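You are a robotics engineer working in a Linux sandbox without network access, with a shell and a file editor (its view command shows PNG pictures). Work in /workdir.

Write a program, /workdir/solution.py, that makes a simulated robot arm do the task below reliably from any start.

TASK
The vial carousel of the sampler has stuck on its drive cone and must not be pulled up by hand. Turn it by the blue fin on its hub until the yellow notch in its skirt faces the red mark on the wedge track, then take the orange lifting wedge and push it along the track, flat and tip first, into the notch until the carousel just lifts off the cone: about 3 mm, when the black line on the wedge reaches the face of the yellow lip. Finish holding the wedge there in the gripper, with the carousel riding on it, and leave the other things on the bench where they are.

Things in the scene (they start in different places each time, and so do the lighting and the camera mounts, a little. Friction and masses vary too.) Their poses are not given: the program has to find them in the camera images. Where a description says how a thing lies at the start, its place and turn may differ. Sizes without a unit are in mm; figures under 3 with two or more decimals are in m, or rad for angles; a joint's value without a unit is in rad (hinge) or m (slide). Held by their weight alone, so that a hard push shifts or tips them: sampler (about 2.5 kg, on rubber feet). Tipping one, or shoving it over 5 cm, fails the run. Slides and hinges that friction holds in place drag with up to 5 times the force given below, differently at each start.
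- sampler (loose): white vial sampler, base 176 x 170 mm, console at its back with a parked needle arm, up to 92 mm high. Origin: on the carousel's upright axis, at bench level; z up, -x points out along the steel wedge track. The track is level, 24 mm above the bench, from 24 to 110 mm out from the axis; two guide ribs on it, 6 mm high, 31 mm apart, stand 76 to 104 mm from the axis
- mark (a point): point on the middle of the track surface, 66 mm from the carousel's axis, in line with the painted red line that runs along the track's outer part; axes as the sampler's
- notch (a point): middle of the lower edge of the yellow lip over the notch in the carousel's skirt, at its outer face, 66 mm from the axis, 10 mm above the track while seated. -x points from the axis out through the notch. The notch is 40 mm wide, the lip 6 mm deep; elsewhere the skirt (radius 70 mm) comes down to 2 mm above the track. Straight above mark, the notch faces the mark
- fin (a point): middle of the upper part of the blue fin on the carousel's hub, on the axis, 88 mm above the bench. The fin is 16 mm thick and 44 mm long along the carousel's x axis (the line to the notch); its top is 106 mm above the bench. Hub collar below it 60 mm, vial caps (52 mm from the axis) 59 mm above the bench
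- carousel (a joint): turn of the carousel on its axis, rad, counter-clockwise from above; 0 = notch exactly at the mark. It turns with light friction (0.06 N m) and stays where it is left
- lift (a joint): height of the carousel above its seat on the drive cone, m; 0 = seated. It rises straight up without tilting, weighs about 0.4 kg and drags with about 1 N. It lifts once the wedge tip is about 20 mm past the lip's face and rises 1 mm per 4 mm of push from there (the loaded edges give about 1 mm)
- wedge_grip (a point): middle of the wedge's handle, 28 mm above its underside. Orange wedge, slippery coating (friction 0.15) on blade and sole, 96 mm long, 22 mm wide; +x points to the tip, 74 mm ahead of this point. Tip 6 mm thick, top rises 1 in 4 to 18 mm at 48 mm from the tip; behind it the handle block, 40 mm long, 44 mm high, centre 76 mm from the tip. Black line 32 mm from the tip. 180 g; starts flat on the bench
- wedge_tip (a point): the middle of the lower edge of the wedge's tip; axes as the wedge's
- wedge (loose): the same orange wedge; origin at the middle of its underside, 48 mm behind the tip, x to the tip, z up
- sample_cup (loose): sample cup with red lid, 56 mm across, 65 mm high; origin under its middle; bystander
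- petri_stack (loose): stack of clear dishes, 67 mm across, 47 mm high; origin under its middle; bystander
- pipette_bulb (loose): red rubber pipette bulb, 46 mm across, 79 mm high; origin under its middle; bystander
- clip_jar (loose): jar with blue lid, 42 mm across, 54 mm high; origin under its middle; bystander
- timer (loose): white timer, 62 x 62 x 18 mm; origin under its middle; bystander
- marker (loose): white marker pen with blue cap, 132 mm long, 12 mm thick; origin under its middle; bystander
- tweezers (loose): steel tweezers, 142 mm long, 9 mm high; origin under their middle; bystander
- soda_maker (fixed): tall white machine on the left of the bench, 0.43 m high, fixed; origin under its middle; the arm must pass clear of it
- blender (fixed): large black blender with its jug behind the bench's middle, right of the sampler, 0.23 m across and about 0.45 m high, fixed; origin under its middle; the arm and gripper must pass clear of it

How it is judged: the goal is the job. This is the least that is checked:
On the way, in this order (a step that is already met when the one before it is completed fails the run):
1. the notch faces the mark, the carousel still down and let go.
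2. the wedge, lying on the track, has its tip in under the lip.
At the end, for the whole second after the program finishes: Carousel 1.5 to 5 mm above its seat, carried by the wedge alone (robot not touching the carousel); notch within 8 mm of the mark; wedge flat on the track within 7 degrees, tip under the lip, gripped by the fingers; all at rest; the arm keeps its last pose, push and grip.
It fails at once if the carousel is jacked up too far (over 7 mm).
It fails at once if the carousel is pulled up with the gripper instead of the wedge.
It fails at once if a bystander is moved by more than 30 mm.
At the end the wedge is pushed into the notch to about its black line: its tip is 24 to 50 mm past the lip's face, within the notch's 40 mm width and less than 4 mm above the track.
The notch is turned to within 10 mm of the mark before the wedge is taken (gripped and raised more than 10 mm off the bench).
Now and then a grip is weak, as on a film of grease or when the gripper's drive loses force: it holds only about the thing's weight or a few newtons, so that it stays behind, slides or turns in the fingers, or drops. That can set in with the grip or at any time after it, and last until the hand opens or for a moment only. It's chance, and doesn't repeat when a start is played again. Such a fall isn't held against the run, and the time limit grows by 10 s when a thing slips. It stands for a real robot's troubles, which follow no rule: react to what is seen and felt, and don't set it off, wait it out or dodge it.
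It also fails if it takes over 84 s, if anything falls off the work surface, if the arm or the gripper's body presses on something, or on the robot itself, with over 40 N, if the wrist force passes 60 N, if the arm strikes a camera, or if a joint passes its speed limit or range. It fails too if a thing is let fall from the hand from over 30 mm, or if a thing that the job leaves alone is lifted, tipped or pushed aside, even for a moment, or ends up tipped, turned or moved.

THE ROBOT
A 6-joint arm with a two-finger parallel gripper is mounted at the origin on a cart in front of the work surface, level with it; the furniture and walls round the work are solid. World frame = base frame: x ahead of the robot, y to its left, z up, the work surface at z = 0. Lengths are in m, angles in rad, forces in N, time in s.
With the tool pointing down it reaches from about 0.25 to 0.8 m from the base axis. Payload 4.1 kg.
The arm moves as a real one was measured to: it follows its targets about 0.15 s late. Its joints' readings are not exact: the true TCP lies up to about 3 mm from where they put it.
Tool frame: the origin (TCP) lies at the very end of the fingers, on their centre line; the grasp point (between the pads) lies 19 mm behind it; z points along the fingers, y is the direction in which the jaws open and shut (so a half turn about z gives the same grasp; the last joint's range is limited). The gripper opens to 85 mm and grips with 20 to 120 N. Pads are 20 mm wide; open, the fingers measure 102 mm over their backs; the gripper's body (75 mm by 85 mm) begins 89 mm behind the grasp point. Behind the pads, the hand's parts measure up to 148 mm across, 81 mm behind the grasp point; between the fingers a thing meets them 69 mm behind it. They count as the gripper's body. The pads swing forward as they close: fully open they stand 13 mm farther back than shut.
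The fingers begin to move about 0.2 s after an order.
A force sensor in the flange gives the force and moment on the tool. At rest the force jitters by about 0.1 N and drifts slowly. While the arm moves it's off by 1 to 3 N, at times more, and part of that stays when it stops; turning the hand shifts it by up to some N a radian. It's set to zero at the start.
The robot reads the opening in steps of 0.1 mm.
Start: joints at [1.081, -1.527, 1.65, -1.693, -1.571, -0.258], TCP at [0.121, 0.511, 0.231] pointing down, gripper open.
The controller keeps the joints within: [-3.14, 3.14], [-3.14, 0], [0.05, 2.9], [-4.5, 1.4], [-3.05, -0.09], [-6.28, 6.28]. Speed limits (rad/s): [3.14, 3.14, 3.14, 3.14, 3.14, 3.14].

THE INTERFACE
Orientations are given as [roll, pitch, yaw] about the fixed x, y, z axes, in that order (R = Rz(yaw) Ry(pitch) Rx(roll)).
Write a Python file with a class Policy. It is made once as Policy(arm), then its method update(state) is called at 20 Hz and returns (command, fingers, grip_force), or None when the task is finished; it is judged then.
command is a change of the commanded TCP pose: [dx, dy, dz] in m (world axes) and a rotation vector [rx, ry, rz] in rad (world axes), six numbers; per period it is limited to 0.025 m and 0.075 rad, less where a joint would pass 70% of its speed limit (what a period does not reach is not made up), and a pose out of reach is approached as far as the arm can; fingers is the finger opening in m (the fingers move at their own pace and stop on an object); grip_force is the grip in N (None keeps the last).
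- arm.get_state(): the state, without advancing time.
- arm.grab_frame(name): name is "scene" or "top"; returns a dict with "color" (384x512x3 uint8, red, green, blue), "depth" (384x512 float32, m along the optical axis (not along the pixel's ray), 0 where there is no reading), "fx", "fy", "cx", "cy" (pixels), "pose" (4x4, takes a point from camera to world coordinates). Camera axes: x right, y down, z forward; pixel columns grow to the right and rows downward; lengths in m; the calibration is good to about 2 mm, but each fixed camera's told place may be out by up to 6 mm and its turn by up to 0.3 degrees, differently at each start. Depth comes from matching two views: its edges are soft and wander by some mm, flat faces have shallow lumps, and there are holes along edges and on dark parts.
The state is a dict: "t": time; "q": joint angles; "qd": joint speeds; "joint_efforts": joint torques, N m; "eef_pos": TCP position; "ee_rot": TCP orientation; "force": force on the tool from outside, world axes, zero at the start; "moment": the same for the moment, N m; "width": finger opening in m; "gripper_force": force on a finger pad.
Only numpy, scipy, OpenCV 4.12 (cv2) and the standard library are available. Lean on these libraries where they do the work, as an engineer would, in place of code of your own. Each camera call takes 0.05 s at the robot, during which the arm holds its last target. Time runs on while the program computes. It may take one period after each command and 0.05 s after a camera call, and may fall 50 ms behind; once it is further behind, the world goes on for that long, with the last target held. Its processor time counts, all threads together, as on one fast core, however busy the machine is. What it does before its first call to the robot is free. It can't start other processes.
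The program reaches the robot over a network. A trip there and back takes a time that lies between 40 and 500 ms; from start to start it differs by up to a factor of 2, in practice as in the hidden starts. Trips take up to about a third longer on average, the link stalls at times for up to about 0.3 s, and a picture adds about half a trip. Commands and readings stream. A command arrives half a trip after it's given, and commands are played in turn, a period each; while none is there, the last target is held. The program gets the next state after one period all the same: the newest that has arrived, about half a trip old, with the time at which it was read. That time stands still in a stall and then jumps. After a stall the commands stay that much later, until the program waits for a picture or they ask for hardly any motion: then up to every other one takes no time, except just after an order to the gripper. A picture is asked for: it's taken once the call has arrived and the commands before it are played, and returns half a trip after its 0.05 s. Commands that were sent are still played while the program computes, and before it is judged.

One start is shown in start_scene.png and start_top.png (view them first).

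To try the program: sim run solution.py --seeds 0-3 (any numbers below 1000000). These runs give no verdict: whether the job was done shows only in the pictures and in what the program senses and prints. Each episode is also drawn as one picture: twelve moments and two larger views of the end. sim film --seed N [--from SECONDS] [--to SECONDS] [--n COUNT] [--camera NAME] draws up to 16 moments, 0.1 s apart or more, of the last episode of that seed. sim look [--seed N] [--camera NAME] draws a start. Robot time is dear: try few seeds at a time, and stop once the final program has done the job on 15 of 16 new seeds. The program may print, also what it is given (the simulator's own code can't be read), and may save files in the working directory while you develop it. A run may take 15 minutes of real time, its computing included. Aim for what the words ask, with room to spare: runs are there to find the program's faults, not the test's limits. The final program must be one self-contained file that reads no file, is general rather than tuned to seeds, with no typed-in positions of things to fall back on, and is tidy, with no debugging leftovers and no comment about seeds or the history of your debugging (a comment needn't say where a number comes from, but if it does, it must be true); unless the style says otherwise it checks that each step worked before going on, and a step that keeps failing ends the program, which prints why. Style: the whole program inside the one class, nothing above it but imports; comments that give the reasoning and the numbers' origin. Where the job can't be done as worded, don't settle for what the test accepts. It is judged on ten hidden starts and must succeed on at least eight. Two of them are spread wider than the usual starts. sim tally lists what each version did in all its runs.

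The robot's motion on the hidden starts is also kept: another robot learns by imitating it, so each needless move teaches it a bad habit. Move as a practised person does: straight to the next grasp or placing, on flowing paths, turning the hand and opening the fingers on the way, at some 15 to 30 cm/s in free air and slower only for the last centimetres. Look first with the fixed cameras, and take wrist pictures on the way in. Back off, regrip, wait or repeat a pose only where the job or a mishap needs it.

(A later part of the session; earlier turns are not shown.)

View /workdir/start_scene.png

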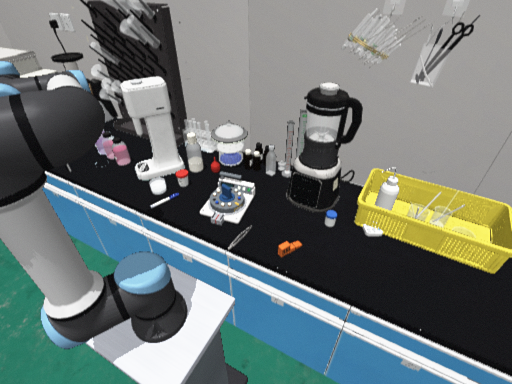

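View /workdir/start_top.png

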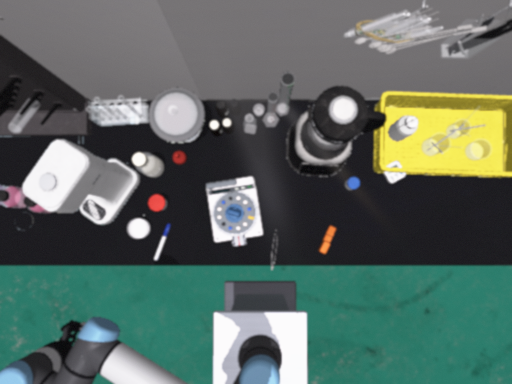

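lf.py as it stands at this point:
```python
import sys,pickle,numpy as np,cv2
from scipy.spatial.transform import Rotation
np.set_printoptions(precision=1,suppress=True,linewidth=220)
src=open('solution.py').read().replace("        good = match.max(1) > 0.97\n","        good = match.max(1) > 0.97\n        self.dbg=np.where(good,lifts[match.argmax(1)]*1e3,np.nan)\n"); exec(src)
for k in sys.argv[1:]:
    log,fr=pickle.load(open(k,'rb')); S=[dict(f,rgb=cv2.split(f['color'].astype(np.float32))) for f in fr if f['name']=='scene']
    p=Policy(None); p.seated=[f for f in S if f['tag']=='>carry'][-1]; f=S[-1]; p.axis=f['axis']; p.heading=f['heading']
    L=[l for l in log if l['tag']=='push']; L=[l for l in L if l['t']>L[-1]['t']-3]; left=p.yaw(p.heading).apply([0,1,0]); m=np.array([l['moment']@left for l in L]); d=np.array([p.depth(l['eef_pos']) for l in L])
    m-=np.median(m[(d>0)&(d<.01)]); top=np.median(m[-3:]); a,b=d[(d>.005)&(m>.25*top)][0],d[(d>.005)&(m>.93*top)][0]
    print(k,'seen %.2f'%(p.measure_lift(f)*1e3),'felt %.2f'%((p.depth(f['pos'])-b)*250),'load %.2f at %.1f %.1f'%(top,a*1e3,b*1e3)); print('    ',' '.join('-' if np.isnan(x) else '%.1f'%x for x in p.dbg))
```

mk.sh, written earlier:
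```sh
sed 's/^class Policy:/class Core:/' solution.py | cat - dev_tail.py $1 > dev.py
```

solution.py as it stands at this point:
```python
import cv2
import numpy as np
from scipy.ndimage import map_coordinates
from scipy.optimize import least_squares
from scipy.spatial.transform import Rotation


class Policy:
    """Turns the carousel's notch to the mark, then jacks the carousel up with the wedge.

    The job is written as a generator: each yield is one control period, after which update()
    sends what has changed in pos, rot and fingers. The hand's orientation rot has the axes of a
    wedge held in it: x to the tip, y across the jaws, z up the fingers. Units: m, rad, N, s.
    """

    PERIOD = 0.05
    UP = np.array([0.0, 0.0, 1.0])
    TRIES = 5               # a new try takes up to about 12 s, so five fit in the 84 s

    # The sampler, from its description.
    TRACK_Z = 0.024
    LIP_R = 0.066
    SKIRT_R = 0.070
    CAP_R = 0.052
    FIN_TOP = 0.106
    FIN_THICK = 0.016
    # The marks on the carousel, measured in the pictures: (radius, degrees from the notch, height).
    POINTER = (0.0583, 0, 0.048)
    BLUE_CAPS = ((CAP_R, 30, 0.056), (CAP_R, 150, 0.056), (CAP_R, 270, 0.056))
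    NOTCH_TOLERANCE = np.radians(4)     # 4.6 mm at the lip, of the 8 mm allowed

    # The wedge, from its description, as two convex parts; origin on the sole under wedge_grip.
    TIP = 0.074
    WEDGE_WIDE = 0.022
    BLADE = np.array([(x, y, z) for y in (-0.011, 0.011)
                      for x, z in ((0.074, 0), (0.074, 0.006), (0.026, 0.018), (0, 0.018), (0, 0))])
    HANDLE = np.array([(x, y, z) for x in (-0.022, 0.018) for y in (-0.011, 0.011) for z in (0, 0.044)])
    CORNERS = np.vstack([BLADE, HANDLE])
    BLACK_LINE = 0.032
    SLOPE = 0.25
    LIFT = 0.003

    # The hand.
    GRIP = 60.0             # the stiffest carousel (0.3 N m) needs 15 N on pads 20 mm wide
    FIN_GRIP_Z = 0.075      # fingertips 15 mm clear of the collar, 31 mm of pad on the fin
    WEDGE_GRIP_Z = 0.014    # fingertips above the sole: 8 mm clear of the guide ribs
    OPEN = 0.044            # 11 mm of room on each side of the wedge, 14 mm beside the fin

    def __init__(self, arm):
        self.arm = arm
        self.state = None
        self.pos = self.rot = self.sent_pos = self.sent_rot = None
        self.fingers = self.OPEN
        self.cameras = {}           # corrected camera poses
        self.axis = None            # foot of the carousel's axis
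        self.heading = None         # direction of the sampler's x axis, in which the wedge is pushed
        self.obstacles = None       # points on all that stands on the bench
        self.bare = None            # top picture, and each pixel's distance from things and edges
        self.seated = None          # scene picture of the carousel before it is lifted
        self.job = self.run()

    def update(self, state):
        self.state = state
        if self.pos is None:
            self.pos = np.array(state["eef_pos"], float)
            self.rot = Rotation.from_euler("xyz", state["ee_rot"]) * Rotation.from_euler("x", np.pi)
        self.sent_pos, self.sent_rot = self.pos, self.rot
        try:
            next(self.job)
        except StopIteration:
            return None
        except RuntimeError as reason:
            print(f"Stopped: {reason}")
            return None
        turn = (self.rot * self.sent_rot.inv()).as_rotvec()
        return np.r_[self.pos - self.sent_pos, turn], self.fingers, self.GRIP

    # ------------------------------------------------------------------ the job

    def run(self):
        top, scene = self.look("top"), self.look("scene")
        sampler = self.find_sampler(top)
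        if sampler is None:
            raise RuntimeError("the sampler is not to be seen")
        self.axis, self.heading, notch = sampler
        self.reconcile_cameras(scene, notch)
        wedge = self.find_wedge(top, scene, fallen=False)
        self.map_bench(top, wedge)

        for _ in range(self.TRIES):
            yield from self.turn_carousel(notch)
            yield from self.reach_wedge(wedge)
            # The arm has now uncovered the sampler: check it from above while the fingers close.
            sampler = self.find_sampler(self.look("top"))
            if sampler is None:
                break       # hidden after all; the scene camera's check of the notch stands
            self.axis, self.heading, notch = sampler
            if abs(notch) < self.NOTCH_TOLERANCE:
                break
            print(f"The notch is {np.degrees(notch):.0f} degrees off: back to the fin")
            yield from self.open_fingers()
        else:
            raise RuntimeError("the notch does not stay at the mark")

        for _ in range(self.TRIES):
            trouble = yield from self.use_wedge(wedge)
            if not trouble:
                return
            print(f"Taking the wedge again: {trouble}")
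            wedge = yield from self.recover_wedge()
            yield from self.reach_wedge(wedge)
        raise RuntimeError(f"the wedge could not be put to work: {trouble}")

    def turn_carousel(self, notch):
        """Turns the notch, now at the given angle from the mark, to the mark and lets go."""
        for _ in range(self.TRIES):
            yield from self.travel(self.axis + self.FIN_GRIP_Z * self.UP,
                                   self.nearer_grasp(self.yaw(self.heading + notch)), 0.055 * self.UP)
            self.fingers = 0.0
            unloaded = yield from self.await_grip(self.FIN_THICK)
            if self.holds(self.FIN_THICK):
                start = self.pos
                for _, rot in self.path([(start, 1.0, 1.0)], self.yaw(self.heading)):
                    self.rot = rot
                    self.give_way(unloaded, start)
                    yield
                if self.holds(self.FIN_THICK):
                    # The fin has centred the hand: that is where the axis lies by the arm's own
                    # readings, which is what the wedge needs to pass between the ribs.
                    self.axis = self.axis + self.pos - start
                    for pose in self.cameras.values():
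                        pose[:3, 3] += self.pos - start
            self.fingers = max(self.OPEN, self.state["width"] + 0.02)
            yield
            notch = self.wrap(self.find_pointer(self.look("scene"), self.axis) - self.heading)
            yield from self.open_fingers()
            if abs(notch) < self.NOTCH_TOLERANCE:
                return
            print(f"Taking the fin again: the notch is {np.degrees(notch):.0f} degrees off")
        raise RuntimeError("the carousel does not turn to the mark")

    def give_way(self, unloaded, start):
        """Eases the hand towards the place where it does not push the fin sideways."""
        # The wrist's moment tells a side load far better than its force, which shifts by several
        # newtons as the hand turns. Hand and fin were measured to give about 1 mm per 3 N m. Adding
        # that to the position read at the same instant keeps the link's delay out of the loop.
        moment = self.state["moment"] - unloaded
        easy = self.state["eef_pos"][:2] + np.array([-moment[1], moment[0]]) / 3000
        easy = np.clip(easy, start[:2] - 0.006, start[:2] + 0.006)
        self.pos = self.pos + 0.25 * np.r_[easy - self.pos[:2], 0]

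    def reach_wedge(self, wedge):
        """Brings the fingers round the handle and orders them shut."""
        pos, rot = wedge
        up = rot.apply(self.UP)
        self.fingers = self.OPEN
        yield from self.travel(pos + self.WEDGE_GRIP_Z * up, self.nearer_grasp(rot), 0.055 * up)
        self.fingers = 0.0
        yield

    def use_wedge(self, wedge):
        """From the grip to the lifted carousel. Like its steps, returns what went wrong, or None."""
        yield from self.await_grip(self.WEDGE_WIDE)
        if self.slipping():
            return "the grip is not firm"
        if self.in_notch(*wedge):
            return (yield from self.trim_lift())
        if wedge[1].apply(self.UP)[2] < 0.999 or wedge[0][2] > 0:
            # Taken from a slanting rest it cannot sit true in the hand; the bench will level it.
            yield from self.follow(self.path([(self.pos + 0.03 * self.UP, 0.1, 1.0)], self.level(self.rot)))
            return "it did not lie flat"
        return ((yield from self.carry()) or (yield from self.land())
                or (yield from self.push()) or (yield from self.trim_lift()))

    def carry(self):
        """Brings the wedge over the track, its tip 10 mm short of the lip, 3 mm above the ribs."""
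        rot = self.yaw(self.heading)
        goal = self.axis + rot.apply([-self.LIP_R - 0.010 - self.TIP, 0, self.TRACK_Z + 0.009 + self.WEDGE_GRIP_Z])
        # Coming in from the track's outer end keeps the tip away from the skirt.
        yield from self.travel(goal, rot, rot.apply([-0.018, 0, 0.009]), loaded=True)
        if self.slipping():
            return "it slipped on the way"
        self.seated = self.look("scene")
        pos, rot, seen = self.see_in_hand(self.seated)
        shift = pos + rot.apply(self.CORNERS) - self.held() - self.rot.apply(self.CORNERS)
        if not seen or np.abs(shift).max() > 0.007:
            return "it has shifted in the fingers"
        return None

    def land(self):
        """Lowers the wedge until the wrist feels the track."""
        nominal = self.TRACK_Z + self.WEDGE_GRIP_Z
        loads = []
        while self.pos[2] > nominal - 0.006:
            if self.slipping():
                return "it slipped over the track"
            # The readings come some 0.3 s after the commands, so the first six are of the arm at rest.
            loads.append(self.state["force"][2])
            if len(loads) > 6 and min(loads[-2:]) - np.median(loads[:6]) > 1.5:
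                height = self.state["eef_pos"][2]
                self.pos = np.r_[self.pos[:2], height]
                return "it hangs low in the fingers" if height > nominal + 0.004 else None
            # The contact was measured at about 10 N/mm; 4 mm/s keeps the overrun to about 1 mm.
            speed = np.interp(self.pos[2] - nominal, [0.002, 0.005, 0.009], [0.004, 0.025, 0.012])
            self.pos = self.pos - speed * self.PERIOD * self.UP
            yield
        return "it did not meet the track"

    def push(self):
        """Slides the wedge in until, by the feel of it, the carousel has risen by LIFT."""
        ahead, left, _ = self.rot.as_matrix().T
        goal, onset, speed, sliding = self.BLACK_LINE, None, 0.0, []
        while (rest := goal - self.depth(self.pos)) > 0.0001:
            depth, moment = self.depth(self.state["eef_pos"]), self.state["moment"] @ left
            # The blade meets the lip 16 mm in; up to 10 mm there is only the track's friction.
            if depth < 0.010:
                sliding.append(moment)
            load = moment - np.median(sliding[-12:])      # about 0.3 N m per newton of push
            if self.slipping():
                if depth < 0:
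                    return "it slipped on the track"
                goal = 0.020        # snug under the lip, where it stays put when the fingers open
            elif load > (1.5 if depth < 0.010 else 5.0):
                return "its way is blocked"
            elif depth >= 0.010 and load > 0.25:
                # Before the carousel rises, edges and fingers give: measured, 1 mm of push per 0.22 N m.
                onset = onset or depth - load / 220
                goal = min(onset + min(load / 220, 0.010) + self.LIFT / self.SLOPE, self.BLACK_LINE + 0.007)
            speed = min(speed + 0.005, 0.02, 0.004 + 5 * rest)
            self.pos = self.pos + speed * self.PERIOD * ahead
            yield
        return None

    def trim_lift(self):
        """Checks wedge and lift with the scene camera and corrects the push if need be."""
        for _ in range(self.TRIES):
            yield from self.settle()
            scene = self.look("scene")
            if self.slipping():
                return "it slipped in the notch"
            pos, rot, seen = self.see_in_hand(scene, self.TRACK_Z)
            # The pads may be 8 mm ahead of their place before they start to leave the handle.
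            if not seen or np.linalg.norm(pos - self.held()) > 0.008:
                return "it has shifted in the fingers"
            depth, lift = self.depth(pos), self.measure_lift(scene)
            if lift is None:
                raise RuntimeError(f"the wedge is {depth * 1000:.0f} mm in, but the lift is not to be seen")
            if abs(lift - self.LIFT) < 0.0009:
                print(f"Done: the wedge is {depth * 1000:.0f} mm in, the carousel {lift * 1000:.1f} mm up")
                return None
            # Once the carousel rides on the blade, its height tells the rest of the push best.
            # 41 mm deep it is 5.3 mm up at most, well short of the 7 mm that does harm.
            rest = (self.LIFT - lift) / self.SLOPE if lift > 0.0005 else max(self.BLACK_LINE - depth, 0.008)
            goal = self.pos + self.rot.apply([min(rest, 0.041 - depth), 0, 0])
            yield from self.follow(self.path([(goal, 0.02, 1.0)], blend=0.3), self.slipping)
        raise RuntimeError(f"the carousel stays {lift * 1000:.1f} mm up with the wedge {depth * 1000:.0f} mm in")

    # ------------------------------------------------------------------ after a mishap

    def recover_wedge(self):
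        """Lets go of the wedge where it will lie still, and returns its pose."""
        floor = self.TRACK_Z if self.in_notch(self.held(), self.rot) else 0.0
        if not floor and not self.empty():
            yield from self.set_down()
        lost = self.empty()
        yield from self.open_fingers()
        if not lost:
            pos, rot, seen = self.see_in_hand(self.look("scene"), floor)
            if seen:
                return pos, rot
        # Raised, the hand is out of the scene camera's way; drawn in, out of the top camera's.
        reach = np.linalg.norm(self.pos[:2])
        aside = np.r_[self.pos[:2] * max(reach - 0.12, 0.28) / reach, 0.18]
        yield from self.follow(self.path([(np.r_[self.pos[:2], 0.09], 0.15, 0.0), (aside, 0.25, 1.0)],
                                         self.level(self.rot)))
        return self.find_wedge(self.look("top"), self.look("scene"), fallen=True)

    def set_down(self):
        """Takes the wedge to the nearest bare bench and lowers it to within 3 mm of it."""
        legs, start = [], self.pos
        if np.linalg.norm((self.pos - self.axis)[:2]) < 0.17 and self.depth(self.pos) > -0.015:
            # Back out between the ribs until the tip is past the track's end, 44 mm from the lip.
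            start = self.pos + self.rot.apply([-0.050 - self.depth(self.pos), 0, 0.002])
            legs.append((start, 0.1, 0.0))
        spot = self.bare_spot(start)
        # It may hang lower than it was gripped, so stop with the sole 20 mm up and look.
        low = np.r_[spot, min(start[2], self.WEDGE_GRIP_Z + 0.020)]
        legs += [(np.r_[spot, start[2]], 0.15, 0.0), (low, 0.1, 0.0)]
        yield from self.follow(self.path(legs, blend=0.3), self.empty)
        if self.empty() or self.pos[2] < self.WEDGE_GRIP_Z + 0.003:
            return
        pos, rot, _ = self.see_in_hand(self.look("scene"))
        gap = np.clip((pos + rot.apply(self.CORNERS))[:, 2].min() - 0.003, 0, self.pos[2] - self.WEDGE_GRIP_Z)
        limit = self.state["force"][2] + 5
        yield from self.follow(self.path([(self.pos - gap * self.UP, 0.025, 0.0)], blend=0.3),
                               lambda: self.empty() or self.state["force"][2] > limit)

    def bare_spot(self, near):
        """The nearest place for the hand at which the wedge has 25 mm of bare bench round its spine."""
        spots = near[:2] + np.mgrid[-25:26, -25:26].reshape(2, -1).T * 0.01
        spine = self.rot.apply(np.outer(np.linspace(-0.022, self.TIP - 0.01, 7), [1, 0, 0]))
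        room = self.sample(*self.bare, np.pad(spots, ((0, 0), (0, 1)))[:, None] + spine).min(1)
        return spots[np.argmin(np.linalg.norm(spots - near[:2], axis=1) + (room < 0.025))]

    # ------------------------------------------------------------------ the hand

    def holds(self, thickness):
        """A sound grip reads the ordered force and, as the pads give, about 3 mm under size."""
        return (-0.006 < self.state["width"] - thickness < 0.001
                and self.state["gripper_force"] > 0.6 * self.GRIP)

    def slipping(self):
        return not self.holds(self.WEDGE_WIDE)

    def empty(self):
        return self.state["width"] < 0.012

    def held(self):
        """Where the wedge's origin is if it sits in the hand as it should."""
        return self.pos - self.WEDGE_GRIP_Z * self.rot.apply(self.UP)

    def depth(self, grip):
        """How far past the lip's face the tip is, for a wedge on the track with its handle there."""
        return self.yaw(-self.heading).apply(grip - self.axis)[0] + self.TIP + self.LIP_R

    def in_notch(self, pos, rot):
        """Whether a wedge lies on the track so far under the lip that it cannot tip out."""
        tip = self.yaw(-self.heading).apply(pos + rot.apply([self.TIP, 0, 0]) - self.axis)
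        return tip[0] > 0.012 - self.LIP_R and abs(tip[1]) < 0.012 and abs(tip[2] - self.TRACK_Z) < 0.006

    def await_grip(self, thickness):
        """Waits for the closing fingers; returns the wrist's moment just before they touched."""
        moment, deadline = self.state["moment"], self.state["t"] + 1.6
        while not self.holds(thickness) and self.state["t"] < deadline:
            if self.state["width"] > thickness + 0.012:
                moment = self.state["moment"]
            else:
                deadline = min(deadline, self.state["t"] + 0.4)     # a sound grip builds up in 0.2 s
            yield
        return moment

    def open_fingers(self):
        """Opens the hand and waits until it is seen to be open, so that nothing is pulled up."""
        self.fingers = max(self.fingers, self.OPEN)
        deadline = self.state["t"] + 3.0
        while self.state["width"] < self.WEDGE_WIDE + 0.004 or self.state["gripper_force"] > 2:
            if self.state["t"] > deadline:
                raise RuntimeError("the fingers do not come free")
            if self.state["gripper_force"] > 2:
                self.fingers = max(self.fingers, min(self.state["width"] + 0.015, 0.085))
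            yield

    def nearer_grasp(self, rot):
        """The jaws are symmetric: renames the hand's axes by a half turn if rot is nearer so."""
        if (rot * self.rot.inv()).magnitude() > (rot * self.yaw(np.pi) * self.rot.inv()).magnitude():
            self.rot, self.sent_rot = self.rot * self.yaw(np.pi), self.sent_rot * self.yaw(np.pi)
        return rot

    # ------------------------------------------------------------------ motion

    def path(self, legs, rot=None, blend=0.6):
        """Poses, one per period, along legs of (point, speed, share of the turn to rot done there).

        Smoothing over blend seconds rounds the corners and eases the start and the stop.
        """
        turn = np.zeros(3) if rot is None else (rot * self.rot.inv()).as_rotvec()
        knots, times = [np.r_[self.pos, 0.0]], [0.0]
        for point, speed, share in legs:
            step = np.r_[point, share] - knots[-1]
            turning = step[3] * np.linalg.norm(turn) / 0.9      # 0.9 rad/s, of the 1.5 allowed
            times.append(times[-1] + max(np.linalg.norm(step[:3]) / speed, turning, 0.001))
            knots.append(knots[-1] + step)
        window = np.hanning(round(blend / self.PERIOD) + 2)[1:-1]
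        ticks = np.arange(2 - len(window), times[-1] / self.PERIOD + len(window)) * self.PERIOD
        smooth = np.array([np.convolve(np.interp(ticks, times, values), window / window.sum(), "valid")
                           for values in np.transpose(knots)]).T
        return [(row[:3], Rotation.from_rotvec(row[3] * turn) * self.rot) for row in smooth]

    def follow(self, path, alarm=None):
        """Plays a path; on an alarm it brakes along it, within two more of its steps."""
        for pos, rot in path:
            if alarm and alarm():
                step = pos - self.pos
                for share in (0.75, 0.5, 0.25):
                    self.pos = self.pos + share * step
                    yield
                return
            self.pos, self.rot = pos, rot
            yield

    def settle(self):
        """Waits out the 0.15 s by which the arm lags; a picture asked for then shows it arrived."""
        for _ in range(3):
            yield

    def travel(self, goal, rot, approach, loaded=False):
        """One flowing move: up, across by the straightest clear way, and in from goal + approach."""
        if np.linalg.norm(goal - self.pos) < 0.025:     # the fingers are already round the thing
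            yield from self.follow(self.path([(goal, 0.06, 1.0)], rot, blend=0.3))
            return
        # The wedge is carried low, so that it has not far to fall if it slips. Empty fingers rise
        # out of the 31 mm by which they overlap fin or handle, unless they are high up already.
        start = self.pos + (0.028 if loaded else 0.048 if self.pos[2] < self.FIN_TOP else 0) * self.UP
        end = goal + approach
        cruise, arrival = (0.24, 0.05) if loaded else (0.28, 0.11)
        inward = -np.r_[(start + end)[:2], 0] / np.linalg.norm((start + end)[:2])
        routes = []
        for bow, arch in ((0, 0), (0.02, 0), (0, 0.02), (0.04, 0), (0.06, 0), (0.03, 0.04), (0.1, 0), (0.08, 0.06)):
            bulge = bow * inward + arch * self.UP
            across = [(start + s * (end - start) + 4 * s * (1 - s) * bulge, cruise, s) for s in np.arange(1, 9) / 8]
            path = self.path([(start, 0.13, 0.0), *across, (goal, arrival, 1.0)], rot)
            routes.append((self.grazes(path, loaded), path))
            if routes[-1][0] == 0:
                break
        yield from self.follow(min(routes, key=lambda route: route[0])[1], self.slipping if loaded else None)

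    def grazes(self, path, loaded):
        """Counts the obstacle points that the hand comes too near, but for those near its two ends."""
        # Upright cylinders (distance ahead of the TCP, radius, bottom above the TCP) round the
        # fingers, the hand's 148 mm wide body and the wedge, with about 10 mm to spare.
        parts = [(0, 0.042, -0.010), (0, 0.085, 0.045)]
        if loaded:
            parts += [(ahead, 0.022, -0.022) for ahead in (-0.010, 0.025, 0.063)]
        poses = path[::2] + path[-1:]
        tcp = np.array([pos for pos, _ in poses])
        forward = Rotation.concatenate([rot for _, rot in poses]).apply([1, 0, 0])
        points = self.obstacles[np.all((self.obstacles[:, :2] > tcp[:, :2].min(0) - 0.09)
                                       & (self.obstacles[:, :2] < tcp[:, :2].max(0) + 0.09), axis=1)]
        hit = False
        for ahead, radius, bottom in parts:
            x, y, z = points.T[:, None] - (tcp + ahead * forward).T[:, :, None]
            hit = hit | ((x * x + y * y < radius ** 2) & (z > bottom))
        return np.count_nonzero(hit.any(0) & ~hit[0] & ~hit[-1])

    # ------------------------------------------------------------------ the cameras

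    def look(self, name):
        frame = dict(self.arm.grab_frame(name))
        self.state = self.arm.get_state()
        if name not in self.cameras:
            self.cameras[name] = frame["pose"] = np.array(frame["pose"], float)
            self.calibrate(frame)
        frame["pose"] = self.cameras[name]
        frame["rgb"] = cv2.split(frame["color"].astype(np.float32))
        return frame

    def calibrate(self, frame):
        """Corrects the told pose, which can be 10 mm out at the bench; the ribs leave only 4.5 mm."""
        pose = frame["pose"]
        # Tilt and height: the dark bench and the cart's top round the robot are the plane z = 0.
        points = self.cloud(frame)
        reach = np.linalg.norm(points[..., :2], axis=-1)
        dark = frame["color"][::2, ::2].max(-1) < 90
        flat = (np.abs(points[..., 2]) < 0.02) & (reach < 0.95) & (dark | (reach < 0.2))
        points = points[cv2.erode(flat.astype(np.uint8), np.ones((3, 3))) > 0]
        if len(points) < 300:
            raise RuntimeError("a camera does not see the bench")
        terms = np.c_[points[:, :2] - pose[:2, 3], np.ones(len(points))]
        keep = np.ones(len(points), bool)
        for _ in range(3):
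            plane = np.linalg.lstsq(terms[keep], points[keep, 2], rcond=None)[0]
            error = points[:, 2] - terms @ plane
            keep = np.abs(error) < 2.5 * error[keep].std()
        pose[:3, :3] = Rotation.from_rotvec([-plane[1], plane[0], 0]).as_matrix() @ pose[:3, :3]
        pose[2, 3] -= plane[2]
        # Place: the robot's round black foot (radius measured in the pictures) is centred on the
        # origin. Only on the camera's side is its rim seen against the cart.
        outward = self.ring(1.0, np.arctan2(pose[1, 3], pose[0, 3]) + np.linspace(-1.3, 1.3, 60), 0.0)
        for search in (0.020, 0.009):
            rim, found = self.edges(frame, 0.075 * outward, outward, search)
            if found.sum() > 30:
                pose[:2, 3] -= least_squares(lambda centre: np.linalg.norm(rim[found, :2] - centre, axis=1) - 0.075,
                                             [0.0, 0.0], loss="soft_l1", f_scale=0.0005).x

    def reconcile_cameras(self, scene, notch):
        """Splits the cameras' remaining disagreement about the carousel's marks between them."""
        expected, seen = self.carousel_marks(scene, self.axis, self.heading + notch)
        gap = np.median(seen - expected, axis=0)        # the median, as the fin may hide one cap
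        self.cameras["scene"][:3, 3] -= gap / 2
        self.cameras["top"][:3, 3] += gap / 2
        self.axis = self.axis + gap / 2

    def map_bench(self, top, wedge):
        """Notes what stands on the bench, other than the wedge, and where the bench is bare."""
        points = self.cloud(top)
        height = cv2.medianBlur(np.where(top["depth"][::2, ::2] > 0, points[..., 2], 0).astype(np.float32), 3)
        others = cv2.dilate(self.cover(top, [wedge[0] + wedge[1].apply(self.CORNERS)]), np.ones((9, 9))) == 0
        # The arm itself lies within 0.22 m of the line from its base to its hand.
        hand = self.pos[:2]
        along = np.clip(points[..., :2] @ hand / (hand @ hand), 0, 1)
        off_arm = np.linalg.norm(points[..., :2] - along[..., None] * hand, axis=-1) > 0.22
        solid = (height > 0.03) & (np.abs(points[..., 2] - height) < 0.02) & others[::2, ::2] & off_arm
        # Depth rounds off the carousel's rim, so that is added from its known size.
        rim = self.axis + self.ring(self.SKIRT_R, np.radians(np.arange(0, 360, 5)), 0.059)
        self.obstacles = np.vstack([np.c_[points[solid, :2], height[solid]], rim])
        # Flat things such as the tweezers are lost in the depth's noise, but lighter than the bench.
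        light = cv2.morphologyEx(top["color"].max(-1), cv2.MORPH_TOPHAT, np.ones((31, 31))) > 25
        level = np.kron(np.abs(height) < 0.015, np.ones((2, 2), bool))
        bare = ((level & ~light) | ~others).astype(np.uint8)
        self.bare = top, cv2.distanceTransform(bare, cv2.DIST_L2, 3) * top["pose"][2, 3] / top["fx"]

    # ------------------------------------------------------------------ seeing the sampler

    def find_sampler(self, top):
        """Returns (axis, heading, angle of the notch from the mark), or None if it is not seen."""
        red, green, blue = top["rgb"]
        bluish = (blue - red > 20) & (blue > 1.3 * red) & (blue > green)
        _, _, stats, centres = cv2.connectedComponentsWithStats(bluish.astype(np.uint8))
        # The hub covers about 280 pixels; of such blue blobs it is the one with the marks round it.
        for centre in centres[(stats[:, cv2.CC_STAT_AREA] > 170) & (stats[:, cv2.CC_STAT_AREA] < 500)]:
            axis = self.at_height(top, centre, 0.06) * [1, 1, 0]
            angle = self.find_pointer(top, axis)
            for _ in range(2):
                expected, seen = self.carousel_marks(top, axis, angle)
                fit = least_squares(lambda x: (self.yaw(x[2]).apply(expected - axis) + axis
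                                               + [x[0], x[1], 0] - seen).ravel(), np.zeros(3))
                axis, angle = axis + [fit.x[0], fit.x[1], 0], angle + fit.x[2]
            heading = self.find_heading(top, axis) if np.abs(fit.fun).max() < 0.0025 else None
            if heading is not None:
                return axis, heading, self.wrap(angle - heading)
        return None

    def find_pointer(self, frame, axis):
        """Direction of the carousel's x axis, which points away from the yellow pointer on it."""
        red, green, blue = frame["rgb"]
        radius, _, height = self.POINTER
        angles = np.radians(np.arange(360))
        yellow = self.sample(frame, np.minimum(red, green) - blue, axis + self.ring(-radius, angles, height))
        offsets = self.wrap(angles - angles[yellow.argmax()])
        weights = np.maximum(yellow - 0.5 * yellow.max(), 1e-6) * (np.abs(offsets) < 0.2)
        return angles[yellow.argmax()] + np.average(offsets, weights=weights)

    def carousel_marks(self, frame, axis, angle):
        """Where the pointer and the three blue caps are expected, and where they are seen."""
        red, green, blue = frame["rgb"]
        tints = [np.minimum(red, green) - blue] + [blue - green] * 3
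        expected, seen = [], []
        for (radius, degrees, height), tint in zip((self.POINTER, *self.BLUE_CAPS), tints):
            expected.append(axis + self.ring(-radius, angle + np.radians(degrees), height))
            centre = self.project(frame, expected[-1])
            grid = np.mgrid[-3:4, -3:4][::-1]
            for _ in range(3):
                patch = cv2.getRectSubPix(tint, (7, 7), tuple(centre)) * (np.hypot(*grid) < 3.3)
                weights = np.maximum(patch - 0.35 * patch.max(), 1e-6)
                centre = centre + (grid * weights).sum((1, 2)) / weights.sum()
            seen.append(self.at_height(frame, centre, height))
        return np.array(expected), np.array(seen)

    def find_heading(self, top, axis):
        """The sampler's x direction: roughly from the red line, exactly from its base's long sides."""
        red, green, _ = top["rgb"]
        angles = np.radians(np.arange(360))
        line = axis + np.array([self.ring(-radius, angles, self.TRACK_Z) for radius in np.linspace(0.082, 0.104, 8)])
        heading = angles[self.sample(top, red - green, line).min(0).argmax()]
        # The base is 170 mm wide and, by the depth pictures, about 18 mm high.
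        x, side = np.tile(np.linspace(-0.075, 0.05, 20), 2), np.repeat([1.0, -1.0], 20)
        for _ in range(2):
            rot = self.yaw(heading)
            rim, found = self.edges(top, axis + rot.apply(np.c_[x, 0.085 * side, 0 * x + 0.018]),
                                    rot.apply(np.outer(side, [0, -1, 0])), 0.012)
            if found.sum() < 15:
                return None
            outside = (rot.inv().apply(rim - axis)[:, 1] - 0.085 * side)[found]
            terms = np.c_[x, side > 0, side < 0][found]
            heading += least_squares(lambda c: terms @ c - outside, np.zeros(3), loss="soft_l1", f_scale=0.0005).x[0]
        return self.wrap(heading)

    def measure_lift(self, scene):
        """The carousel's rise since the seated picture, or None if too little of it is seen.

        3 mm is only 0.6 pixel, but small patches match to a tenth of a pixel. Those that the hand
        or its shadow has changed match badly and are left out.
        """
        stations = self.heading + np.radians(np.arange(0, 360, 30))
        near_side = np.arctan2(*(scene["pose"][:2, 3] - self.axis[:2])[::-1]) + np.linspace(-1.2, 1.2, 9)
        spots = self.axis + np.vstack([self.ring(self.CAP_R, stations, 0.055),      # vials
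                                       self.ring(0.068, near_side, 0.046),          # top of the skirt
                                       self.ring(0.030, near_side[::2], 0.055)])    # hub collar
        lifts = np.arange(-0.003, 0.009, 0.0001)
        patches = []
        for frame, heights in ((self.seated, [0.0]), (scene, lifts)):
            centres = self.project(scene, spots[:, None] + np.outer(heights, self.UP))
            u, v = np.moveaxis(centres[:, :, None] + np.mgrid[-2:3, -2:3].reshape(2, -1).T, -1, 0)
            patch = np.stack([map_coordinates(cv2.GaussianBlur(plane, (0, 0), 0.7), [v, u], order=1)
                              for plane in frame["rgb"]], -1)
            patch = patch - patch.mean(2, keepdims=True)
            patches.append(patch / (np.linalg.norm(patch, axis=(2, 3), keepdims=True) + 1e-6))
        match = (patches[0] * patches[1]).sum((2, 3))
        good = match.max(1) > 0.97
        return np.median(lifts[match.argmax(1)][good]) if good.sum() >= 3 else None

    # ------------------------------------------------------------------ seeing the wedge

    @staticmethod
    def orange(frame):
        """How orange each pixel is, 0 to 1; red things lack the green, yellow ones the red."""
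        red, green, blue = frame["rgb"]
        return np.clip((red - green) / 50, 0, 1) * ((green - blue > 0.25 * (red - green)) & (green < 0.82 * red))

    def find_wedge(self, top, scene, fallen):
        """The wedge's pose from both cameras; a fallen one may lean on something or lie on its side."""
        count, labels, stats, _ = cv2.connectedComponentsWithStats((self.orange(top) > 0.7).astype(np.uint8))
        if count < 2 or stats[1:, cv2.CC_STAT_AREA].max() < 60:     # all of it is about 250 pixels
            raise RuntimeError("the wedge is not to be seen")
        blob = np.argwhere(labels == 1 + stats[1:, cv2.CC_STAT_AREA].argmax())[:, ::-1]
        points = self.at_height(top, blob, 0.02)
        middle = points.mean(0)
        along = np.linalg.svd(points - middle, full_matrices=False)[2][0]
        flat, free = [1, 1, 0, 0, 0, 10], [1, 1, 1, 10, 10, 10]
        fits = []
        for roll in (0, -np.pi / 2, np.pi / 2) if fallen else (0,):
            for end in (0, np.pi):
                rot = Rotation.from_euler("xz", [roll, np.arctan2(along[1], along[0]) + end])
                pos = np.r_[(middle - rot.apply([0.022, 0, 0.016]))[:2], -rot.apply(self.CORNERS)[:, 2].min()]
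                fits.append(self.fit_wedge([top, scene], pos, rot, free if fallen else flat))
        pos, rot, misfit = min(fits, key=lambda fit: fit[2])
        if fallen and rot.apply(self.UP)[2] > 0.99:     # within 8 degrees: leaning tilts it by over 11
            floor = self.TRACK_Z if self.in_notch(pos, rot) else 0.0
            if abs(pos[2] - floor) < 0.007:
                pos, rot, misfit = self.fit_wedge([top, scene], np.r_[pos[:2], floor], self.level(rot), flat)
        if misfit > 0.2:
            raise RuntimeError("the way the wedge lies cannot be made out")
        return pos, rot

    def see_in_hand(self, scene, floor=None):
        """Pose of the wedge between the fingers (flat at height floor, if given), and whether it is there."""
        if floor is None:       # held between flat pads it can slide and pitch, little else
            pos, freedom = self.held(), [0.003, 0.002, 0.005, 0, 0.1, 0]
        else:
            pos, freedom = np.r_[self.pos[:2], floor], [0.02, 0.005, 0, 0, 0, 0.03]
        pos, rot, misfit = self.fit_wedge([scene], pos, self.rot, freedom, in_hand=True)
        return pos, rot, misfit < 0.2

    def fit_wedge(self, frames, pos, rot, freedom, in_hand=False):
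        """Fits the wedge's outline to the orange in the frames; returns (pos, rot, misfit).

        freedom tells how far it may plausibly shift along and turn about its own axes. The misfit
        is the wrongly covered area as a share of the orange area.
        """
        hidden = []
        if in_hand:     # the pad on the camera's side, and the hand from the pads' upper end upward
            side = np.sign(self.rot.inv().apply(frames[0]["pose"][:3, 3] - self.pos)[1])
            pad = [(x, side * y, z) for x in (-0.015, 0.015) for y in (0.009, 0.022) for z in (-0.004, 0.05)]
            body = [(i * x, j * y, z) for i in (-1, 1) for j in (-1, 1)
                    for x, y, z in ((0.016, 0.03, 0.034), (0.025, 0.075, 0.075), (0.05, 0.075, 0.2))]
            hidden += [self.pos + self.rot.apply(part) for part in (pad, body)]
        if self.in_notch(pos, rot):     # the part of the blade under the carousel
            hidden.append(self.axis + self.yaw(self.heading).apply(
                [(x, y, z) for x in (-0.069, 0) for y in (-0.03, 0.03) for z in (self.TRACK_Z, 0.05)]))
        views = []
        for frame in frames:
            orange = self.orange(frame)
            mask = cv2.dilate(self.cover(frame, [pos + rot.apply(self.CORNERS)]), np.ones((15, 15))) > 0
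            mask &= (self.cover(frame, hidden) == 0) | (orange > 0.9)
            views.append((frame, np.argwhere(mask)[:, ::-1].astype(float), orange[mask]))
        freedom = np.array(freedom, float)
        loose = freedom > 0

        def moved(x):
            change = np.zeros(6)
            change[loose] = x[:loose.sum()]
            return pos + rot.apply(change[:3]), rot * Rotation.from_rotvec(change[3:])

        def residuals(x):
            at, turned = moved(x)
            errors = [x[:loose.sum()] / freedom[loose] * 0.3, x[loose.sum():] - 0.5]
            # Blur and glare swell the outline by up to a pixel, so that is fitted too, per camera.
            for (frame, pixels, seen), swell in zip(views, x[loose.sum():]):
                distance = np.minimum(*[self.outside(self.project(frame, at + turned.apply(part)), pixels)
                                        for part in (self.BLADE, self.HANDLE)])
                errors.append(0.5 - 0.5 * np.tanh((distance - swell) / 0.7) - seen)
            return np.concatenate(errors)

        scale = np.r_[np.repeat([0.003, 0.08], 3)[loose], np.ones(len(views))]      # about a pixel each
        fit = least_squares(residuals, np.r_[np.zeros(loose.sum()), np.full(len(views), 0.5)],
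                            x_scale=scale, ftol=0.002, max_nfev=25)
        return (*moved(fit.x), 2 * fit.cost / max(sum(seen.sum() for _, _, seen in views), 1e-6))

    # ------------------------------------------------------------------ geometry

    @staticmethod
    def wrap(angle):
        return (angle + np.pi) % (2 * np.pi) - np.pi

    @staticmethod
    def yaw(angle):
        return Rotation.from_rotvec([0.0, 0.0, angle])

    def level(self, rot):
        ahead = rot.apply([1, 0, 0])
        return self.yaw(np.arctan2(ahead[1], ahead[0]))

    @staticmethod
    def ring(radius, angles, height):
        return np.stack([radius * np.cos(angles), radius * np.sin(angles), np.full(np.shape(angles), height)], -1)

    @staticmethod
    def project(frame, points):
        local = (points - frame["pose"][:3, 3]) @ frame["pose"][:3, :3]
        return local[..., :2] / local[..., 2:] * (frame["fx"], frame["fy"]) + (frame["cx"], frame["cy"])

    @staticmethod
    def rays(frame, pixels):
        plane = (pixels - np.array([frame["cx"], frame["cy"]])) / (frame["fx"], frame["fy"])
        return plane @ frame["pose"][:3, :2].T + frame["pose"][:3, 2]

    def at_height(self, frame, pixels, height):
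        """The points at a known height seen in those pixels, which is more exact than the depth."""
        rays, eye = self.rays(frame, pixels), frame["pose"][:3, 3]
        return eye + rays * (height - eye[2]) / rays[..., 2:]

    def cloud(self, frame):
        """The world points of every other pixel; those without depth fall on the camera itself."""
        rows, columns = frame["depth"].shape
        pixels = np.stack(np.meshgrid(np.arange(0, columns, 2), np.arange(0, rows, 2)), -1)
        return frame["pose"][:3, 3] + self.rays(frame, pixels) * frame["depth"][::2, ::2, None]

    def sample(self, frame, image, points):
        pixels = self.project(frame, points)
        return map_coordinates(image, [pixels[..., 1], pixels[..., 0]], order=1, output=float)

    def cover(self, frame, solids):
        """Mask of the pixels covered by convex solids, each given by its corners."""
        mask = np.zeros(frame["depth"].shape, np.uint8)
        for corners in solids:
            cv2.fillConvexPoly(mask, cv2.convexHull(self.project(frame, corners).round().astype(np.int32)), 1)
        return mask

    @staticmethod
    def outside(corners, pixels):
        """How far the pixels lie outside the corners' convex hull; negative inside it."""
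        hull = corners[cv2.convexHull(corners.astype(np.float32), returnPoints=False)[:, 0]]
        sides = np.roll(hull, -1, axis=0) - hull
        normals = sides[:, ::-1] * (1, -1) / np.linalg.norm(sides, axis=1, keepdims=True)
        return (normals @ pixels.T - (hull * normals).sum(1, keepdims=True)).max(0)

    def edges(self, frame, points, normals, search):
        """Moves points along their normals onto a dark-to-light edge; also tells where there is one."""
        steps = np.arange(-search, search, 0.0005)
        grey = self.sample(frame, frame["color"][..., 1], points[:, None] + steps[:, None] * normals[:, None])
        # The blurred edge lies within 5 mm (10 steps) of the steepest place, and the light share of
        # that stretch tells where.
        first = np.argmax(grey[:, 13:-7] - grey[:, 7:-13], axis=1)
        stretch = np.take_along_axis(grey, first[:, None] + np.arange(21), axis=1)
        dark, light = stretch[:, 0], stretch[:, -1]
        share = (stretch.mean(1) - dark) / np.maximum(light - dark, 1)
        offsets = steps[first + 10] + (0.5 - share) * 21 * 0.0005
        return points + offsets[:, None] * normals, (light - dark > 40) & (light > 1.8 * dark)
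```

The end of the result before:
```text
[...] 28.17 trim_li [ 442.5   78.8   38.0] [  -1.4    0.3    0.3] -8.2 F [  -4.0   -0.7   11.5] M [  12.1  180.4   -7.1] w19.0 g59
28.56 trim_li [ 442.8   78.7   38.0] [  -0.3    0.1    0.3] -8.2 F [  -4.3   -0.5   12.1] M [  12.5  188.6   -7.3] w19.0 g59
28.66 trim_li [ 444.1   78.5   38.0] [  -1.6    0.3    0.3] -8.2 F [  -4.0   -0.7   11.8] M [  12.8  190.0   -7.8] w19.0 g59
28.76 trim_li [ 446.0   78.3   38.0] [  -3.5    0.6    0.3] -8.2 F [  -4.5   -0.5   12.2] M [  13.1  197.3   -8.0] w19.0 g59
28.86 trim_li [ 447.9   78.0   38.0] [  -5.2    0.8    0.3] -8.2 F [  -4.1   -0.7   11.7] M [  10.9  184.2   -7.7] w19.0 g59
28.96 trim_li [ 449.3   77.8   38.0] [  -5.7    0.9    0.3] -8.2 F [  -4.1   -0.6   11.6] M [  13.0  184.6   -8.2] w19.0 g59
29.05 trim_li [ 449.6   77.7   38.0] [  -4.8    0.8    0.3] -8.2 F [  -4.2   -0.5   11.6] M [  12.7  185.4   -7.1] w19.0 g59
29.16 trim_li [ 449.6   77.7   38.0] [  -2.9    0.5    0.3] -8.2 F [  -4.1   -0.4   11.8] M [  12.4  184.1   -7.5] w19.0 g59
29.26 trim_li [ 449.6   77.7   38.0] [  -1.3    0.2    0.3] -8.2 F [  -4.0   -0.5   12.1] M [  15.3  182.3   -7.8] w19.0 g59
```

```bash
cd /workdir; cat > ed.py <<'E'
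s=open('solution.py').read()
def rep(a,b):
    global s
    assert s.count(a)==1,a
    s=s.replace(a,b)
def between(a,b,new):
    global s
    i=s.index(a); j=s.index(b,i); s=s[:i]+new+s[j:]
def save(): open('solution.py','w').write(s)
E
cat > e1.py <<'E'
from ed import *
rep("from scipy.spatial.transform","from scipy.spatial import cKDTree\nfrom scipy.spatial.transform")
between("                if self.holds(self.FIN_THICK):\n                    # The fin","            self.fingers = max(self.OPEN, self.state",
'''                # The fin has centred the hand: that is where the axis lies by the arm's own
                # readings, which is what the wedge needs to pass between the ribs.
                self.axis = self.axis + self.pos - start
                for pose in self.cameras.values():
                    pose[:3, 3] += self.pos - start
''')
rep("    WEDGE_WIDE = 0.022\n","    WEDGE_WIDE = 0.022\n    HANDLE_LONG = 0.040\n")
between("        yield from self.await_grip(self.WEDGE_WIDE)","        return ((yield from self.carry())",
'''        pos, rot = wedge
        yield from self.await_grip(self.WEDGE_WIDE)
        if self.slipping():
            return "the grip is not firm"
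        if self.in_notch(pos, rot):
            return (yield from self.trim_lift())
        if rot.apply(self.UP)[2] < 0.999 or pos[2] > 0.001:
            # Taken from a slanting rest it cannot sit true in the hand; the bench will level it.
            # Its tip is first drawn clear of the skirt, so as not to lever the carousel up.
            tip = np.linalg.norm((pos + rot.apply([self.TIP, 0, 0]) - self.axis)[:2])
            clear = self.pos + rot.apply([min(tip - self.SKIRT_R - 0.012, 0), 0, 0])
            legs = [(clear, 0.06, 0.0), (clear + 0.03 * self.UP, 0.1, 1.0)]
            yield from self.follow(self.path(legs, self.level(rot), blend=0.3))
            return "it did not lie flat"
''')
rep("np.median(loads[:6]) > 1.5","np.median(loads[:6]) > 1.8")
between("            depth, lift = self.depth(pos), self.measure_lift(scene)","            goal = self.pos + self.rot.apply([min(rest",
'''            depth, lift = self.depth(pos), self.measure_lift(scene)
            if lift is None:
                print("The carousel is hidden: its lift is reckoned from the wedge's depth")
                lift = self.LIFT + (depth - self.BLACK_LINE) * self.SLOPE
            if 0.0021 < lift < 0.0042:      # the 1.5 to 5 mm asked for, less the camera's error
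                print(f"Done: the wedge is {depth * 1000:.0f} mm in, the carousel {lift * 1000:.1f} mm up")
                return None
            # Once the carousel rides on the blade, its height tells the rest of the push best; until
            # then aim for the black line, plus 3 mm for the give of the fingers.
            rest = (self.LIFT - lift) / self.SLOPE if lift > 0.0005 else self.BLACK_LINE + 0.003 - min(depth, 0.027)
            # 41 mm deep it is 5.3 mm up at most, well short of the 7 mm that does harm.
''')
between("        # Raised, the hand is out of the scene","    # ------------------------------------------------------------------ the hand",
'''        for _ in range(self.TRIES):
            # Raised, the hand is out of the scene camera's way; drawn in, out of the top camera's.
            reach = np.linalg.norm(self.pos[:2])
            aside = np.r_[self.pos[:2] * max(reach - 0.12, 0.28) / reach, 0.18]
            legs = [(self.pos + 0.05 * self.UP, 0.15, 0.0), (aside, 0.25, 1.0)]
            yield from self.follow(self.path(legs, self.level(self.rot)))
            pos, rot = self.find_wedge(self.look("top"), self.look("scene"), fallen=True)
            _, flank_up, top_up = rot.as_matrix()[2]
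            if top_up > 0.8:
                return pos, rot
            if abs(flank_up) < 0.8:
                raise RuntimeError("the wedge has fallen so that its handle cannot be gripped")
            print("Standing the wedge up: it lies on its side")
            yield from self.stand_up(pos, rot)
        raise RuntimeError("the wedge does not stay on its sole")

    def set_down(self):
        """Takes the wedge to the nearest bare bench and lowers it to within 3 mm of it."""
        legs, start = [], self.pos
        depth = self.depth(start)
        if depth > -0.050 and abs(self.yaw(-self.heading).apply(start - self.axis)[1]) < 0.03:
            # Back out from under the lip, then up over the ribs and past the track's end (44 mm out).
            ahead = self.rot.apply([1, 0, 0])
            out = start - max(depth + 0.012, 0) * ahead
            start = np.r_[(start - (depth + 0.050) * ahead)[:2], self.TRACK_Z + 0.012 + self.WEDGE_GRIP_Z]
            legs += [(out, 0.08, 0.0), (start, 0.12, 0.0)]
        spots = self.spots_near(start)
        spot = spots[np.argmax(self.is_bare(spots, self.rot)), :2]
        # It may hang lower than it was gripped, so stop with the sole 20 mm up and look.
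        low = np.r_[spot, min(start[2], self.WEDGE_GRIP_Z + 0.020)]
        legs += [(np.r_[spot, start[2]], 0.15, 0.0), (low, 0.1, 0.0)]
        yield from self.follow(self.path(legs, blend=0.3), self.empty)
        if self.empty():
            return
        pos, rot, _ = self.see_in_hand(self.look("scene"))
        gap = np.clip((pos + rot.apply(self.CORNERS))[:, 2].min() - 0.003, 0, self.pos[2] - self.WEDGE_GRIP_Z)
        limit = self.state["force"][2] + 5
        yield from self.follow(self.path([(self.pos - gap * self.UP, 0.025, 0.0)], blend=0.3),
                               lambda: self.empty() or self.state["force"][2] > limit)

    def stand_up(self, pos, rot):
        """Rolls a wedge that lies on its side back onto its sole, holding its handle by the ends.

        The hand leans 20 degrees to the handle's top to take it and 55 degrees the other way to
        put it down. From the remaining 15 degrees it drops onto its sole; by its shape it would
        fall back only from about 30.
        """
        top = rot.apply(self.UP)
        flank = rot.apply([0, 1, 0]) * np.sign(rot.as_matrix()[2, 1])
        grasp = Rotation.from_matrix(np.c_[top, np.cross(flank, top), flank]) * Rotation.from_euler("y", 20, True)
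        # 34 mm from the sole, the front pad passes the 18 mm high blade with 6 mm to spare.
        self.fingers = self.HANDLE_LONG + 0.02
        yield from self.travel(pos + rot.apply([-0.002, 0, 0.034]) - 0.002 * flank,
                               self.nearer_grasp(grasp), grasp.apply(0.05 * self.UP))
        self.fingers = 0.0
        yield from self.await_grip(self.HANDLE_LONG)
        if self.holds(self.HANDLE_LONG):
            # The hand leans at right angles to the arm, which keeps the wrist high, and needs room.
            spots = self.spots_near(self.pos)
            side = np.sign(np.cross(pos, top)[2])
            facing = Rotation.from_rotvec(np.outer(np.arctan2(spots[:, 1], spots[:, 0]) + side * np.pi / 2, self.UP))
            leaning = facing * Rotation.from_euler("y", -55, True)
            release = spots + 0.038 * self.UP       # the sole's lower edge is then 3 mm above the bench
            good = self.is_bare(spots, self.level(grasp.inv() * rot) * facing) & (np.linalg.norm(spots, axis=1) > 0.38)
            obstacles = cKDTree(self.obstacles)
            for length in (0.1, 0.17, 0.24, 0.31):      # from the hand's widest part up to the wrist
                hand = (release + leaning.apply(length * self.UP))[good]
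                good[good] = np.isinf(obstacles.query(hand, distance_upper_bound=0.11)[0])
            if not good.any():
                raise RuntimeError("there is no room to stand the wedge up")
            best = good.argmax()
            legs = [(self.pos + 0.05 * self.UP, 0.13, 0.0), (release[best] + 0.02 * self.UP, 0.2, 0.3),
                    (release[best] + 0.012 * self.UP, 0.05, 1.0), (release[best], 0.04, 1.0)]
            yield from self.follow(self.path(legs, leaning[best]), self.empty)
        self.fingers = self.HANDLE_LONG + 0.02
        yield from self.open_fingers()

    @staticmethod
    def spots_near(point):
        """Points on the bench, 10 mm apart, within 0.3 m of a point, the nearest first."""
        steps = np.mgrid[-30:31, -30:31, 0:1].reshape(3, -1).T * 0.01
        return point * [1, 1, 0] + steps[np.argsort(np.linalg.norm(steps, axis=1))]

    def is_bare(self, spots, rot):
        """Whether the wedge and the open fingers would have some 7 mm of bare bench round them."""
        outline = [(x, 0, 0) for x in np.linspace(-0.015, 0.065, 6)] + [(0, -0.02, 0), (0, 0.02, 0)]
        return np.all([self.sample(*self.bare, spots + rot.apply(point)) > 0.018 for point in outline], axis=0)

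''')
rep("        if not floor and not self.empty():\n","        if not floor and not self.empty() and self.held()[2] > 0.003:\n")
rep('''        """A sound grip reads the ordered force and, as the pads give, about 3 mm under size."""
        return (-0.006 < self.state["width"] - thickness < 0.001
                and self.state["gripper_force"] > 0.6 * self.GRIP)''','''        """A sound grip reads the ordered force to 5 % and, as the pads give, about 3 mm under size."""
        return (-0.006 < self.state["width"] - thickness < 0.001
                and self.state["gripper_force"] > 0.85 * self.GRIP)''')
between("        stations = self.heading + np.radians(np.arange(0, 360, 30))","        lifts = np.arange",
'''        vials = self.ring(self.CAP_R, self.heading + np.radians(np.arange(0, 360, 15)), 0.055)
        near_side = np.arctan2(*(scene["pose"][:2, 3] - self.axis[:2])[::-1]) + np.linspace(-1.3, 1.3, 21)
        spots = self.axis + np.vstack([vials, self.ring(0.068, near_side, 0.046)])      # and the skirt's top edge
''')
rep("it brakes along it, within two more of its steps","it brakes to a stop in three periods")
save()
E
python3 e1.py; python3 lf.py data/r_181935.pkl data/r_181918.pkl data/r_181952.pkl data/r_181924.pkl
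cat > inj.sh <<'E'
(cat inj.py; echo "TAG='$1';N=$2") > i.py; sh mk.sh i.py; sim run dev.py --seeds $3
E
sh inj.sh '>carry' 16 4;  sh inj.sh '>carry' 22 6
```

```text
data/r_181935.pkl seen 2.80 felt 3.19 load 1.96 at 17.9 23.5
     3.1 3.1 3.6 2.5 2.9 2.3 - - - - - - 3.1 - - - 3.2 2.8 2.9 2.5 2.3 2.3 2.4 2.9 - - - - - - - - - - - 2.5 3.4 2.7 2.8 2.8 3.1 2.7 2.3 1.6 0.4
data/r_181918.pkl seen 3.60 felt 2.93 load 1.32 at 18.3 23.1
     - - - - - - - - - - - - - - - 3.0 - - - 2.5 - - - - - - - - - - - - - - - - 4.5 3.4 3.7 3.6 3.4 2.8 4.3 4.5 3.8
data/r_181952.pkl seen 2.80 felt 2.98 load 1.48 at 17.7 22.7
     2.8 2.8 3.2 2.4 2.9 2.9 - - - - - - - 3.3 2.4 1.7 2.6 2.5 3.1 2.5 - - 3.5 3.3 - - - - - - - 3.3 2.8 2.6 2.6 2.6 3.5 3.4 3.4 3.6 3.5 3.0 2.7 2.1 0.7
data/r_181924.pkl seen 2.65 felt 2.84 load 1.46 at 19.9 24.7
     - - - - - - - - - - - - - - - 2.5 3.1 2.8 3.1 2.9 - - 2.2 3.4 - - - - - - - - - - - - 3.0 3.3 2.7 2.6 2.6 2.3 1.1 0.1 1.8
seed 4: ran (42.31 s, 1.01 s of it while the program computed)
  peaks (forces smoothed over 0.04 s; joint_speed as a share of its limit): {'wrist_N': 16.77, 'joint_speed': 0.39}
  printed:
      sampler (array([566.4, 167.4,   0. ]), array([-17.1,  54.7]))
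      fit [ 428.6 -340.9    0. ] [ 0.   0.  19.5] d [-1.5  0.4  0. ] mis 0.051
      sampler (array([564.5, 170.1,   0. ]), array([-17.1,   0.1]))
      INJECT 11.05
    Taking the wedge again: it slipped on the way
      fit [ 417.3 -211.    13.3] [-92.7  -0.3   6.3] d [15.9 -2.3 -5.6] mis 0.026
    Standing the wedge up: it lies on its side
      fit [ 419.6 -205.4   13.5] [-93.3  -0.5  -1.8] d [14.9 -2.5 -4.7] mis 0.024
    Standing the wedge up: it lies on its side
      fit [ 417.3 -185.6    1.1] [ -2.1   0.6 -21.2] d [-2.2 -0.6  1.1] mis 0.041
      fit [ 417.7 -185.7    0.6] [ -2.2  -1.  -21.3] d [-1.8 10.4 15.5] mis 0.040
      fit [ 418. -185.    0.] [  0.    0.  -21.6] d [0.  0.8 0. ] mis 0.044
      fit [422.1 213.8  31.5] [  0.   -0.2 -17.1] d [ 1.  -0.  -1.5] mis 0.031
      fit [463.4 199.8  24. ] [  0.    0.  -16.7] d [-0.  -1.3  0. ] mis 0.027
      lift 2.6 cmd depth 34.6 z 38.8
    Done: the wedge is 35 mm in, the carousel 2.6 mm up
       >turn_ca 0.0, await_gr 3.6, turn_car 4.2, open_fin 5.9, >reach_w 6.4, reach_we 9.7, await_gr 9.8, >carry 10.3, set_down 11.6, open_fin 12.0, recover_ 12.6, >stand_u 14.1, await_gr 17.6, stand_up 18.1, open_fin 19.1, recover_ 19.7, >stand_u 21.1, await_gr 23.6, stand_up 24.1, open_fin 26.9, recover_ 27.3, >reach_w 29.3, reach_we 32.9, await_gr 33.0, >carry 33.5, land 36.4, push 37.9, trim_lif 40.4, run 40.5
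       data/r_190736.pkl
seed 4 drawn, picture: /workdir/pics/film_14_4.png
1 run
seed 6: ran (34.7 s, 0.73 s of it while the program computed)
  peaks (forces smoothed over 0.04 s; joint_speed as a share of its limit): {'wrist_N': 12.8, 'joint_speed': 0.35}
  printed:
      sampler (array([584.2, 139.5,   0. ]), array([-4.9, 71. ]))
      fit [ 467.8 -261.5    0. ] [0. 0. 8.] d [-2.7  1.2  0. ] mis 0.030
      sampler (array([584. , 138.2,   0. ]), array([-4.8,  0.3]))
      INJECT 11.0917
    Taking the wedge again: it slipped on the way
      fit [439.5 -74.1  13.4] [-90.3   1.3   5.4] d [16.9 -2.4 -3.9] mis 0.048
    Standing the wedge up: it lies on its side
      fit [460.3 -41.7  -1.7] [-5.3 -1.3 -6. ] d [-0.8 -2.8 -1.7] mis 0.036
      fit [460.6 -41.7  -2. ] [-5.4 -1.6 -6. ] d [-0.5 13.  13.2] mis 0.036
      fit [460.8 -38.6  -2.2] [ 8.6  0.4 -7.6] d [ -0.8 -13.2  15.6] mis 0.087
      fit [459.6 -39.8   0. ] [ 0.   0.  -7.3] d [-1.1  1.8  0. ] mis 0.046
      fit [434.2 151.   30.7] [ 0.  -1.4 -4.8] d [-0.4  0.1 -2.3] mis 0.033
      fit [476.5 145.7  24. ] [ 0.   0.  -5.3] d [-2.7 -1.6  0. ] mis 0.033
      lift 3.15 cmd depth 34.9 z 38.6
    Done: the wedge is 32 mm in, the carousel 3.1 mm up
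       >turn_ca 0.0, await_gr 3.6, turn_car 4.2, open_fin 6.2, >reach_w 6.6, reach_we 9.5, await_gr 9.6, >carry 10.0, set_down 11.6, open_fin 12.0, recover_ 12.5, >stand_u 14.0, await_gr 17.5, stand_up 18.1, open_fin 20.8, recover_ 21.2, >reach_w 23.1, reach_we 26.6, await_gr 26.7, >carry 27.1, land 29.1, push 30.4, trim_lif 32.9, run 33.0
       data/r_191824.pkl
seed 6 drawn, picture: /workdir/pics/film_15_6.png
1 run
```

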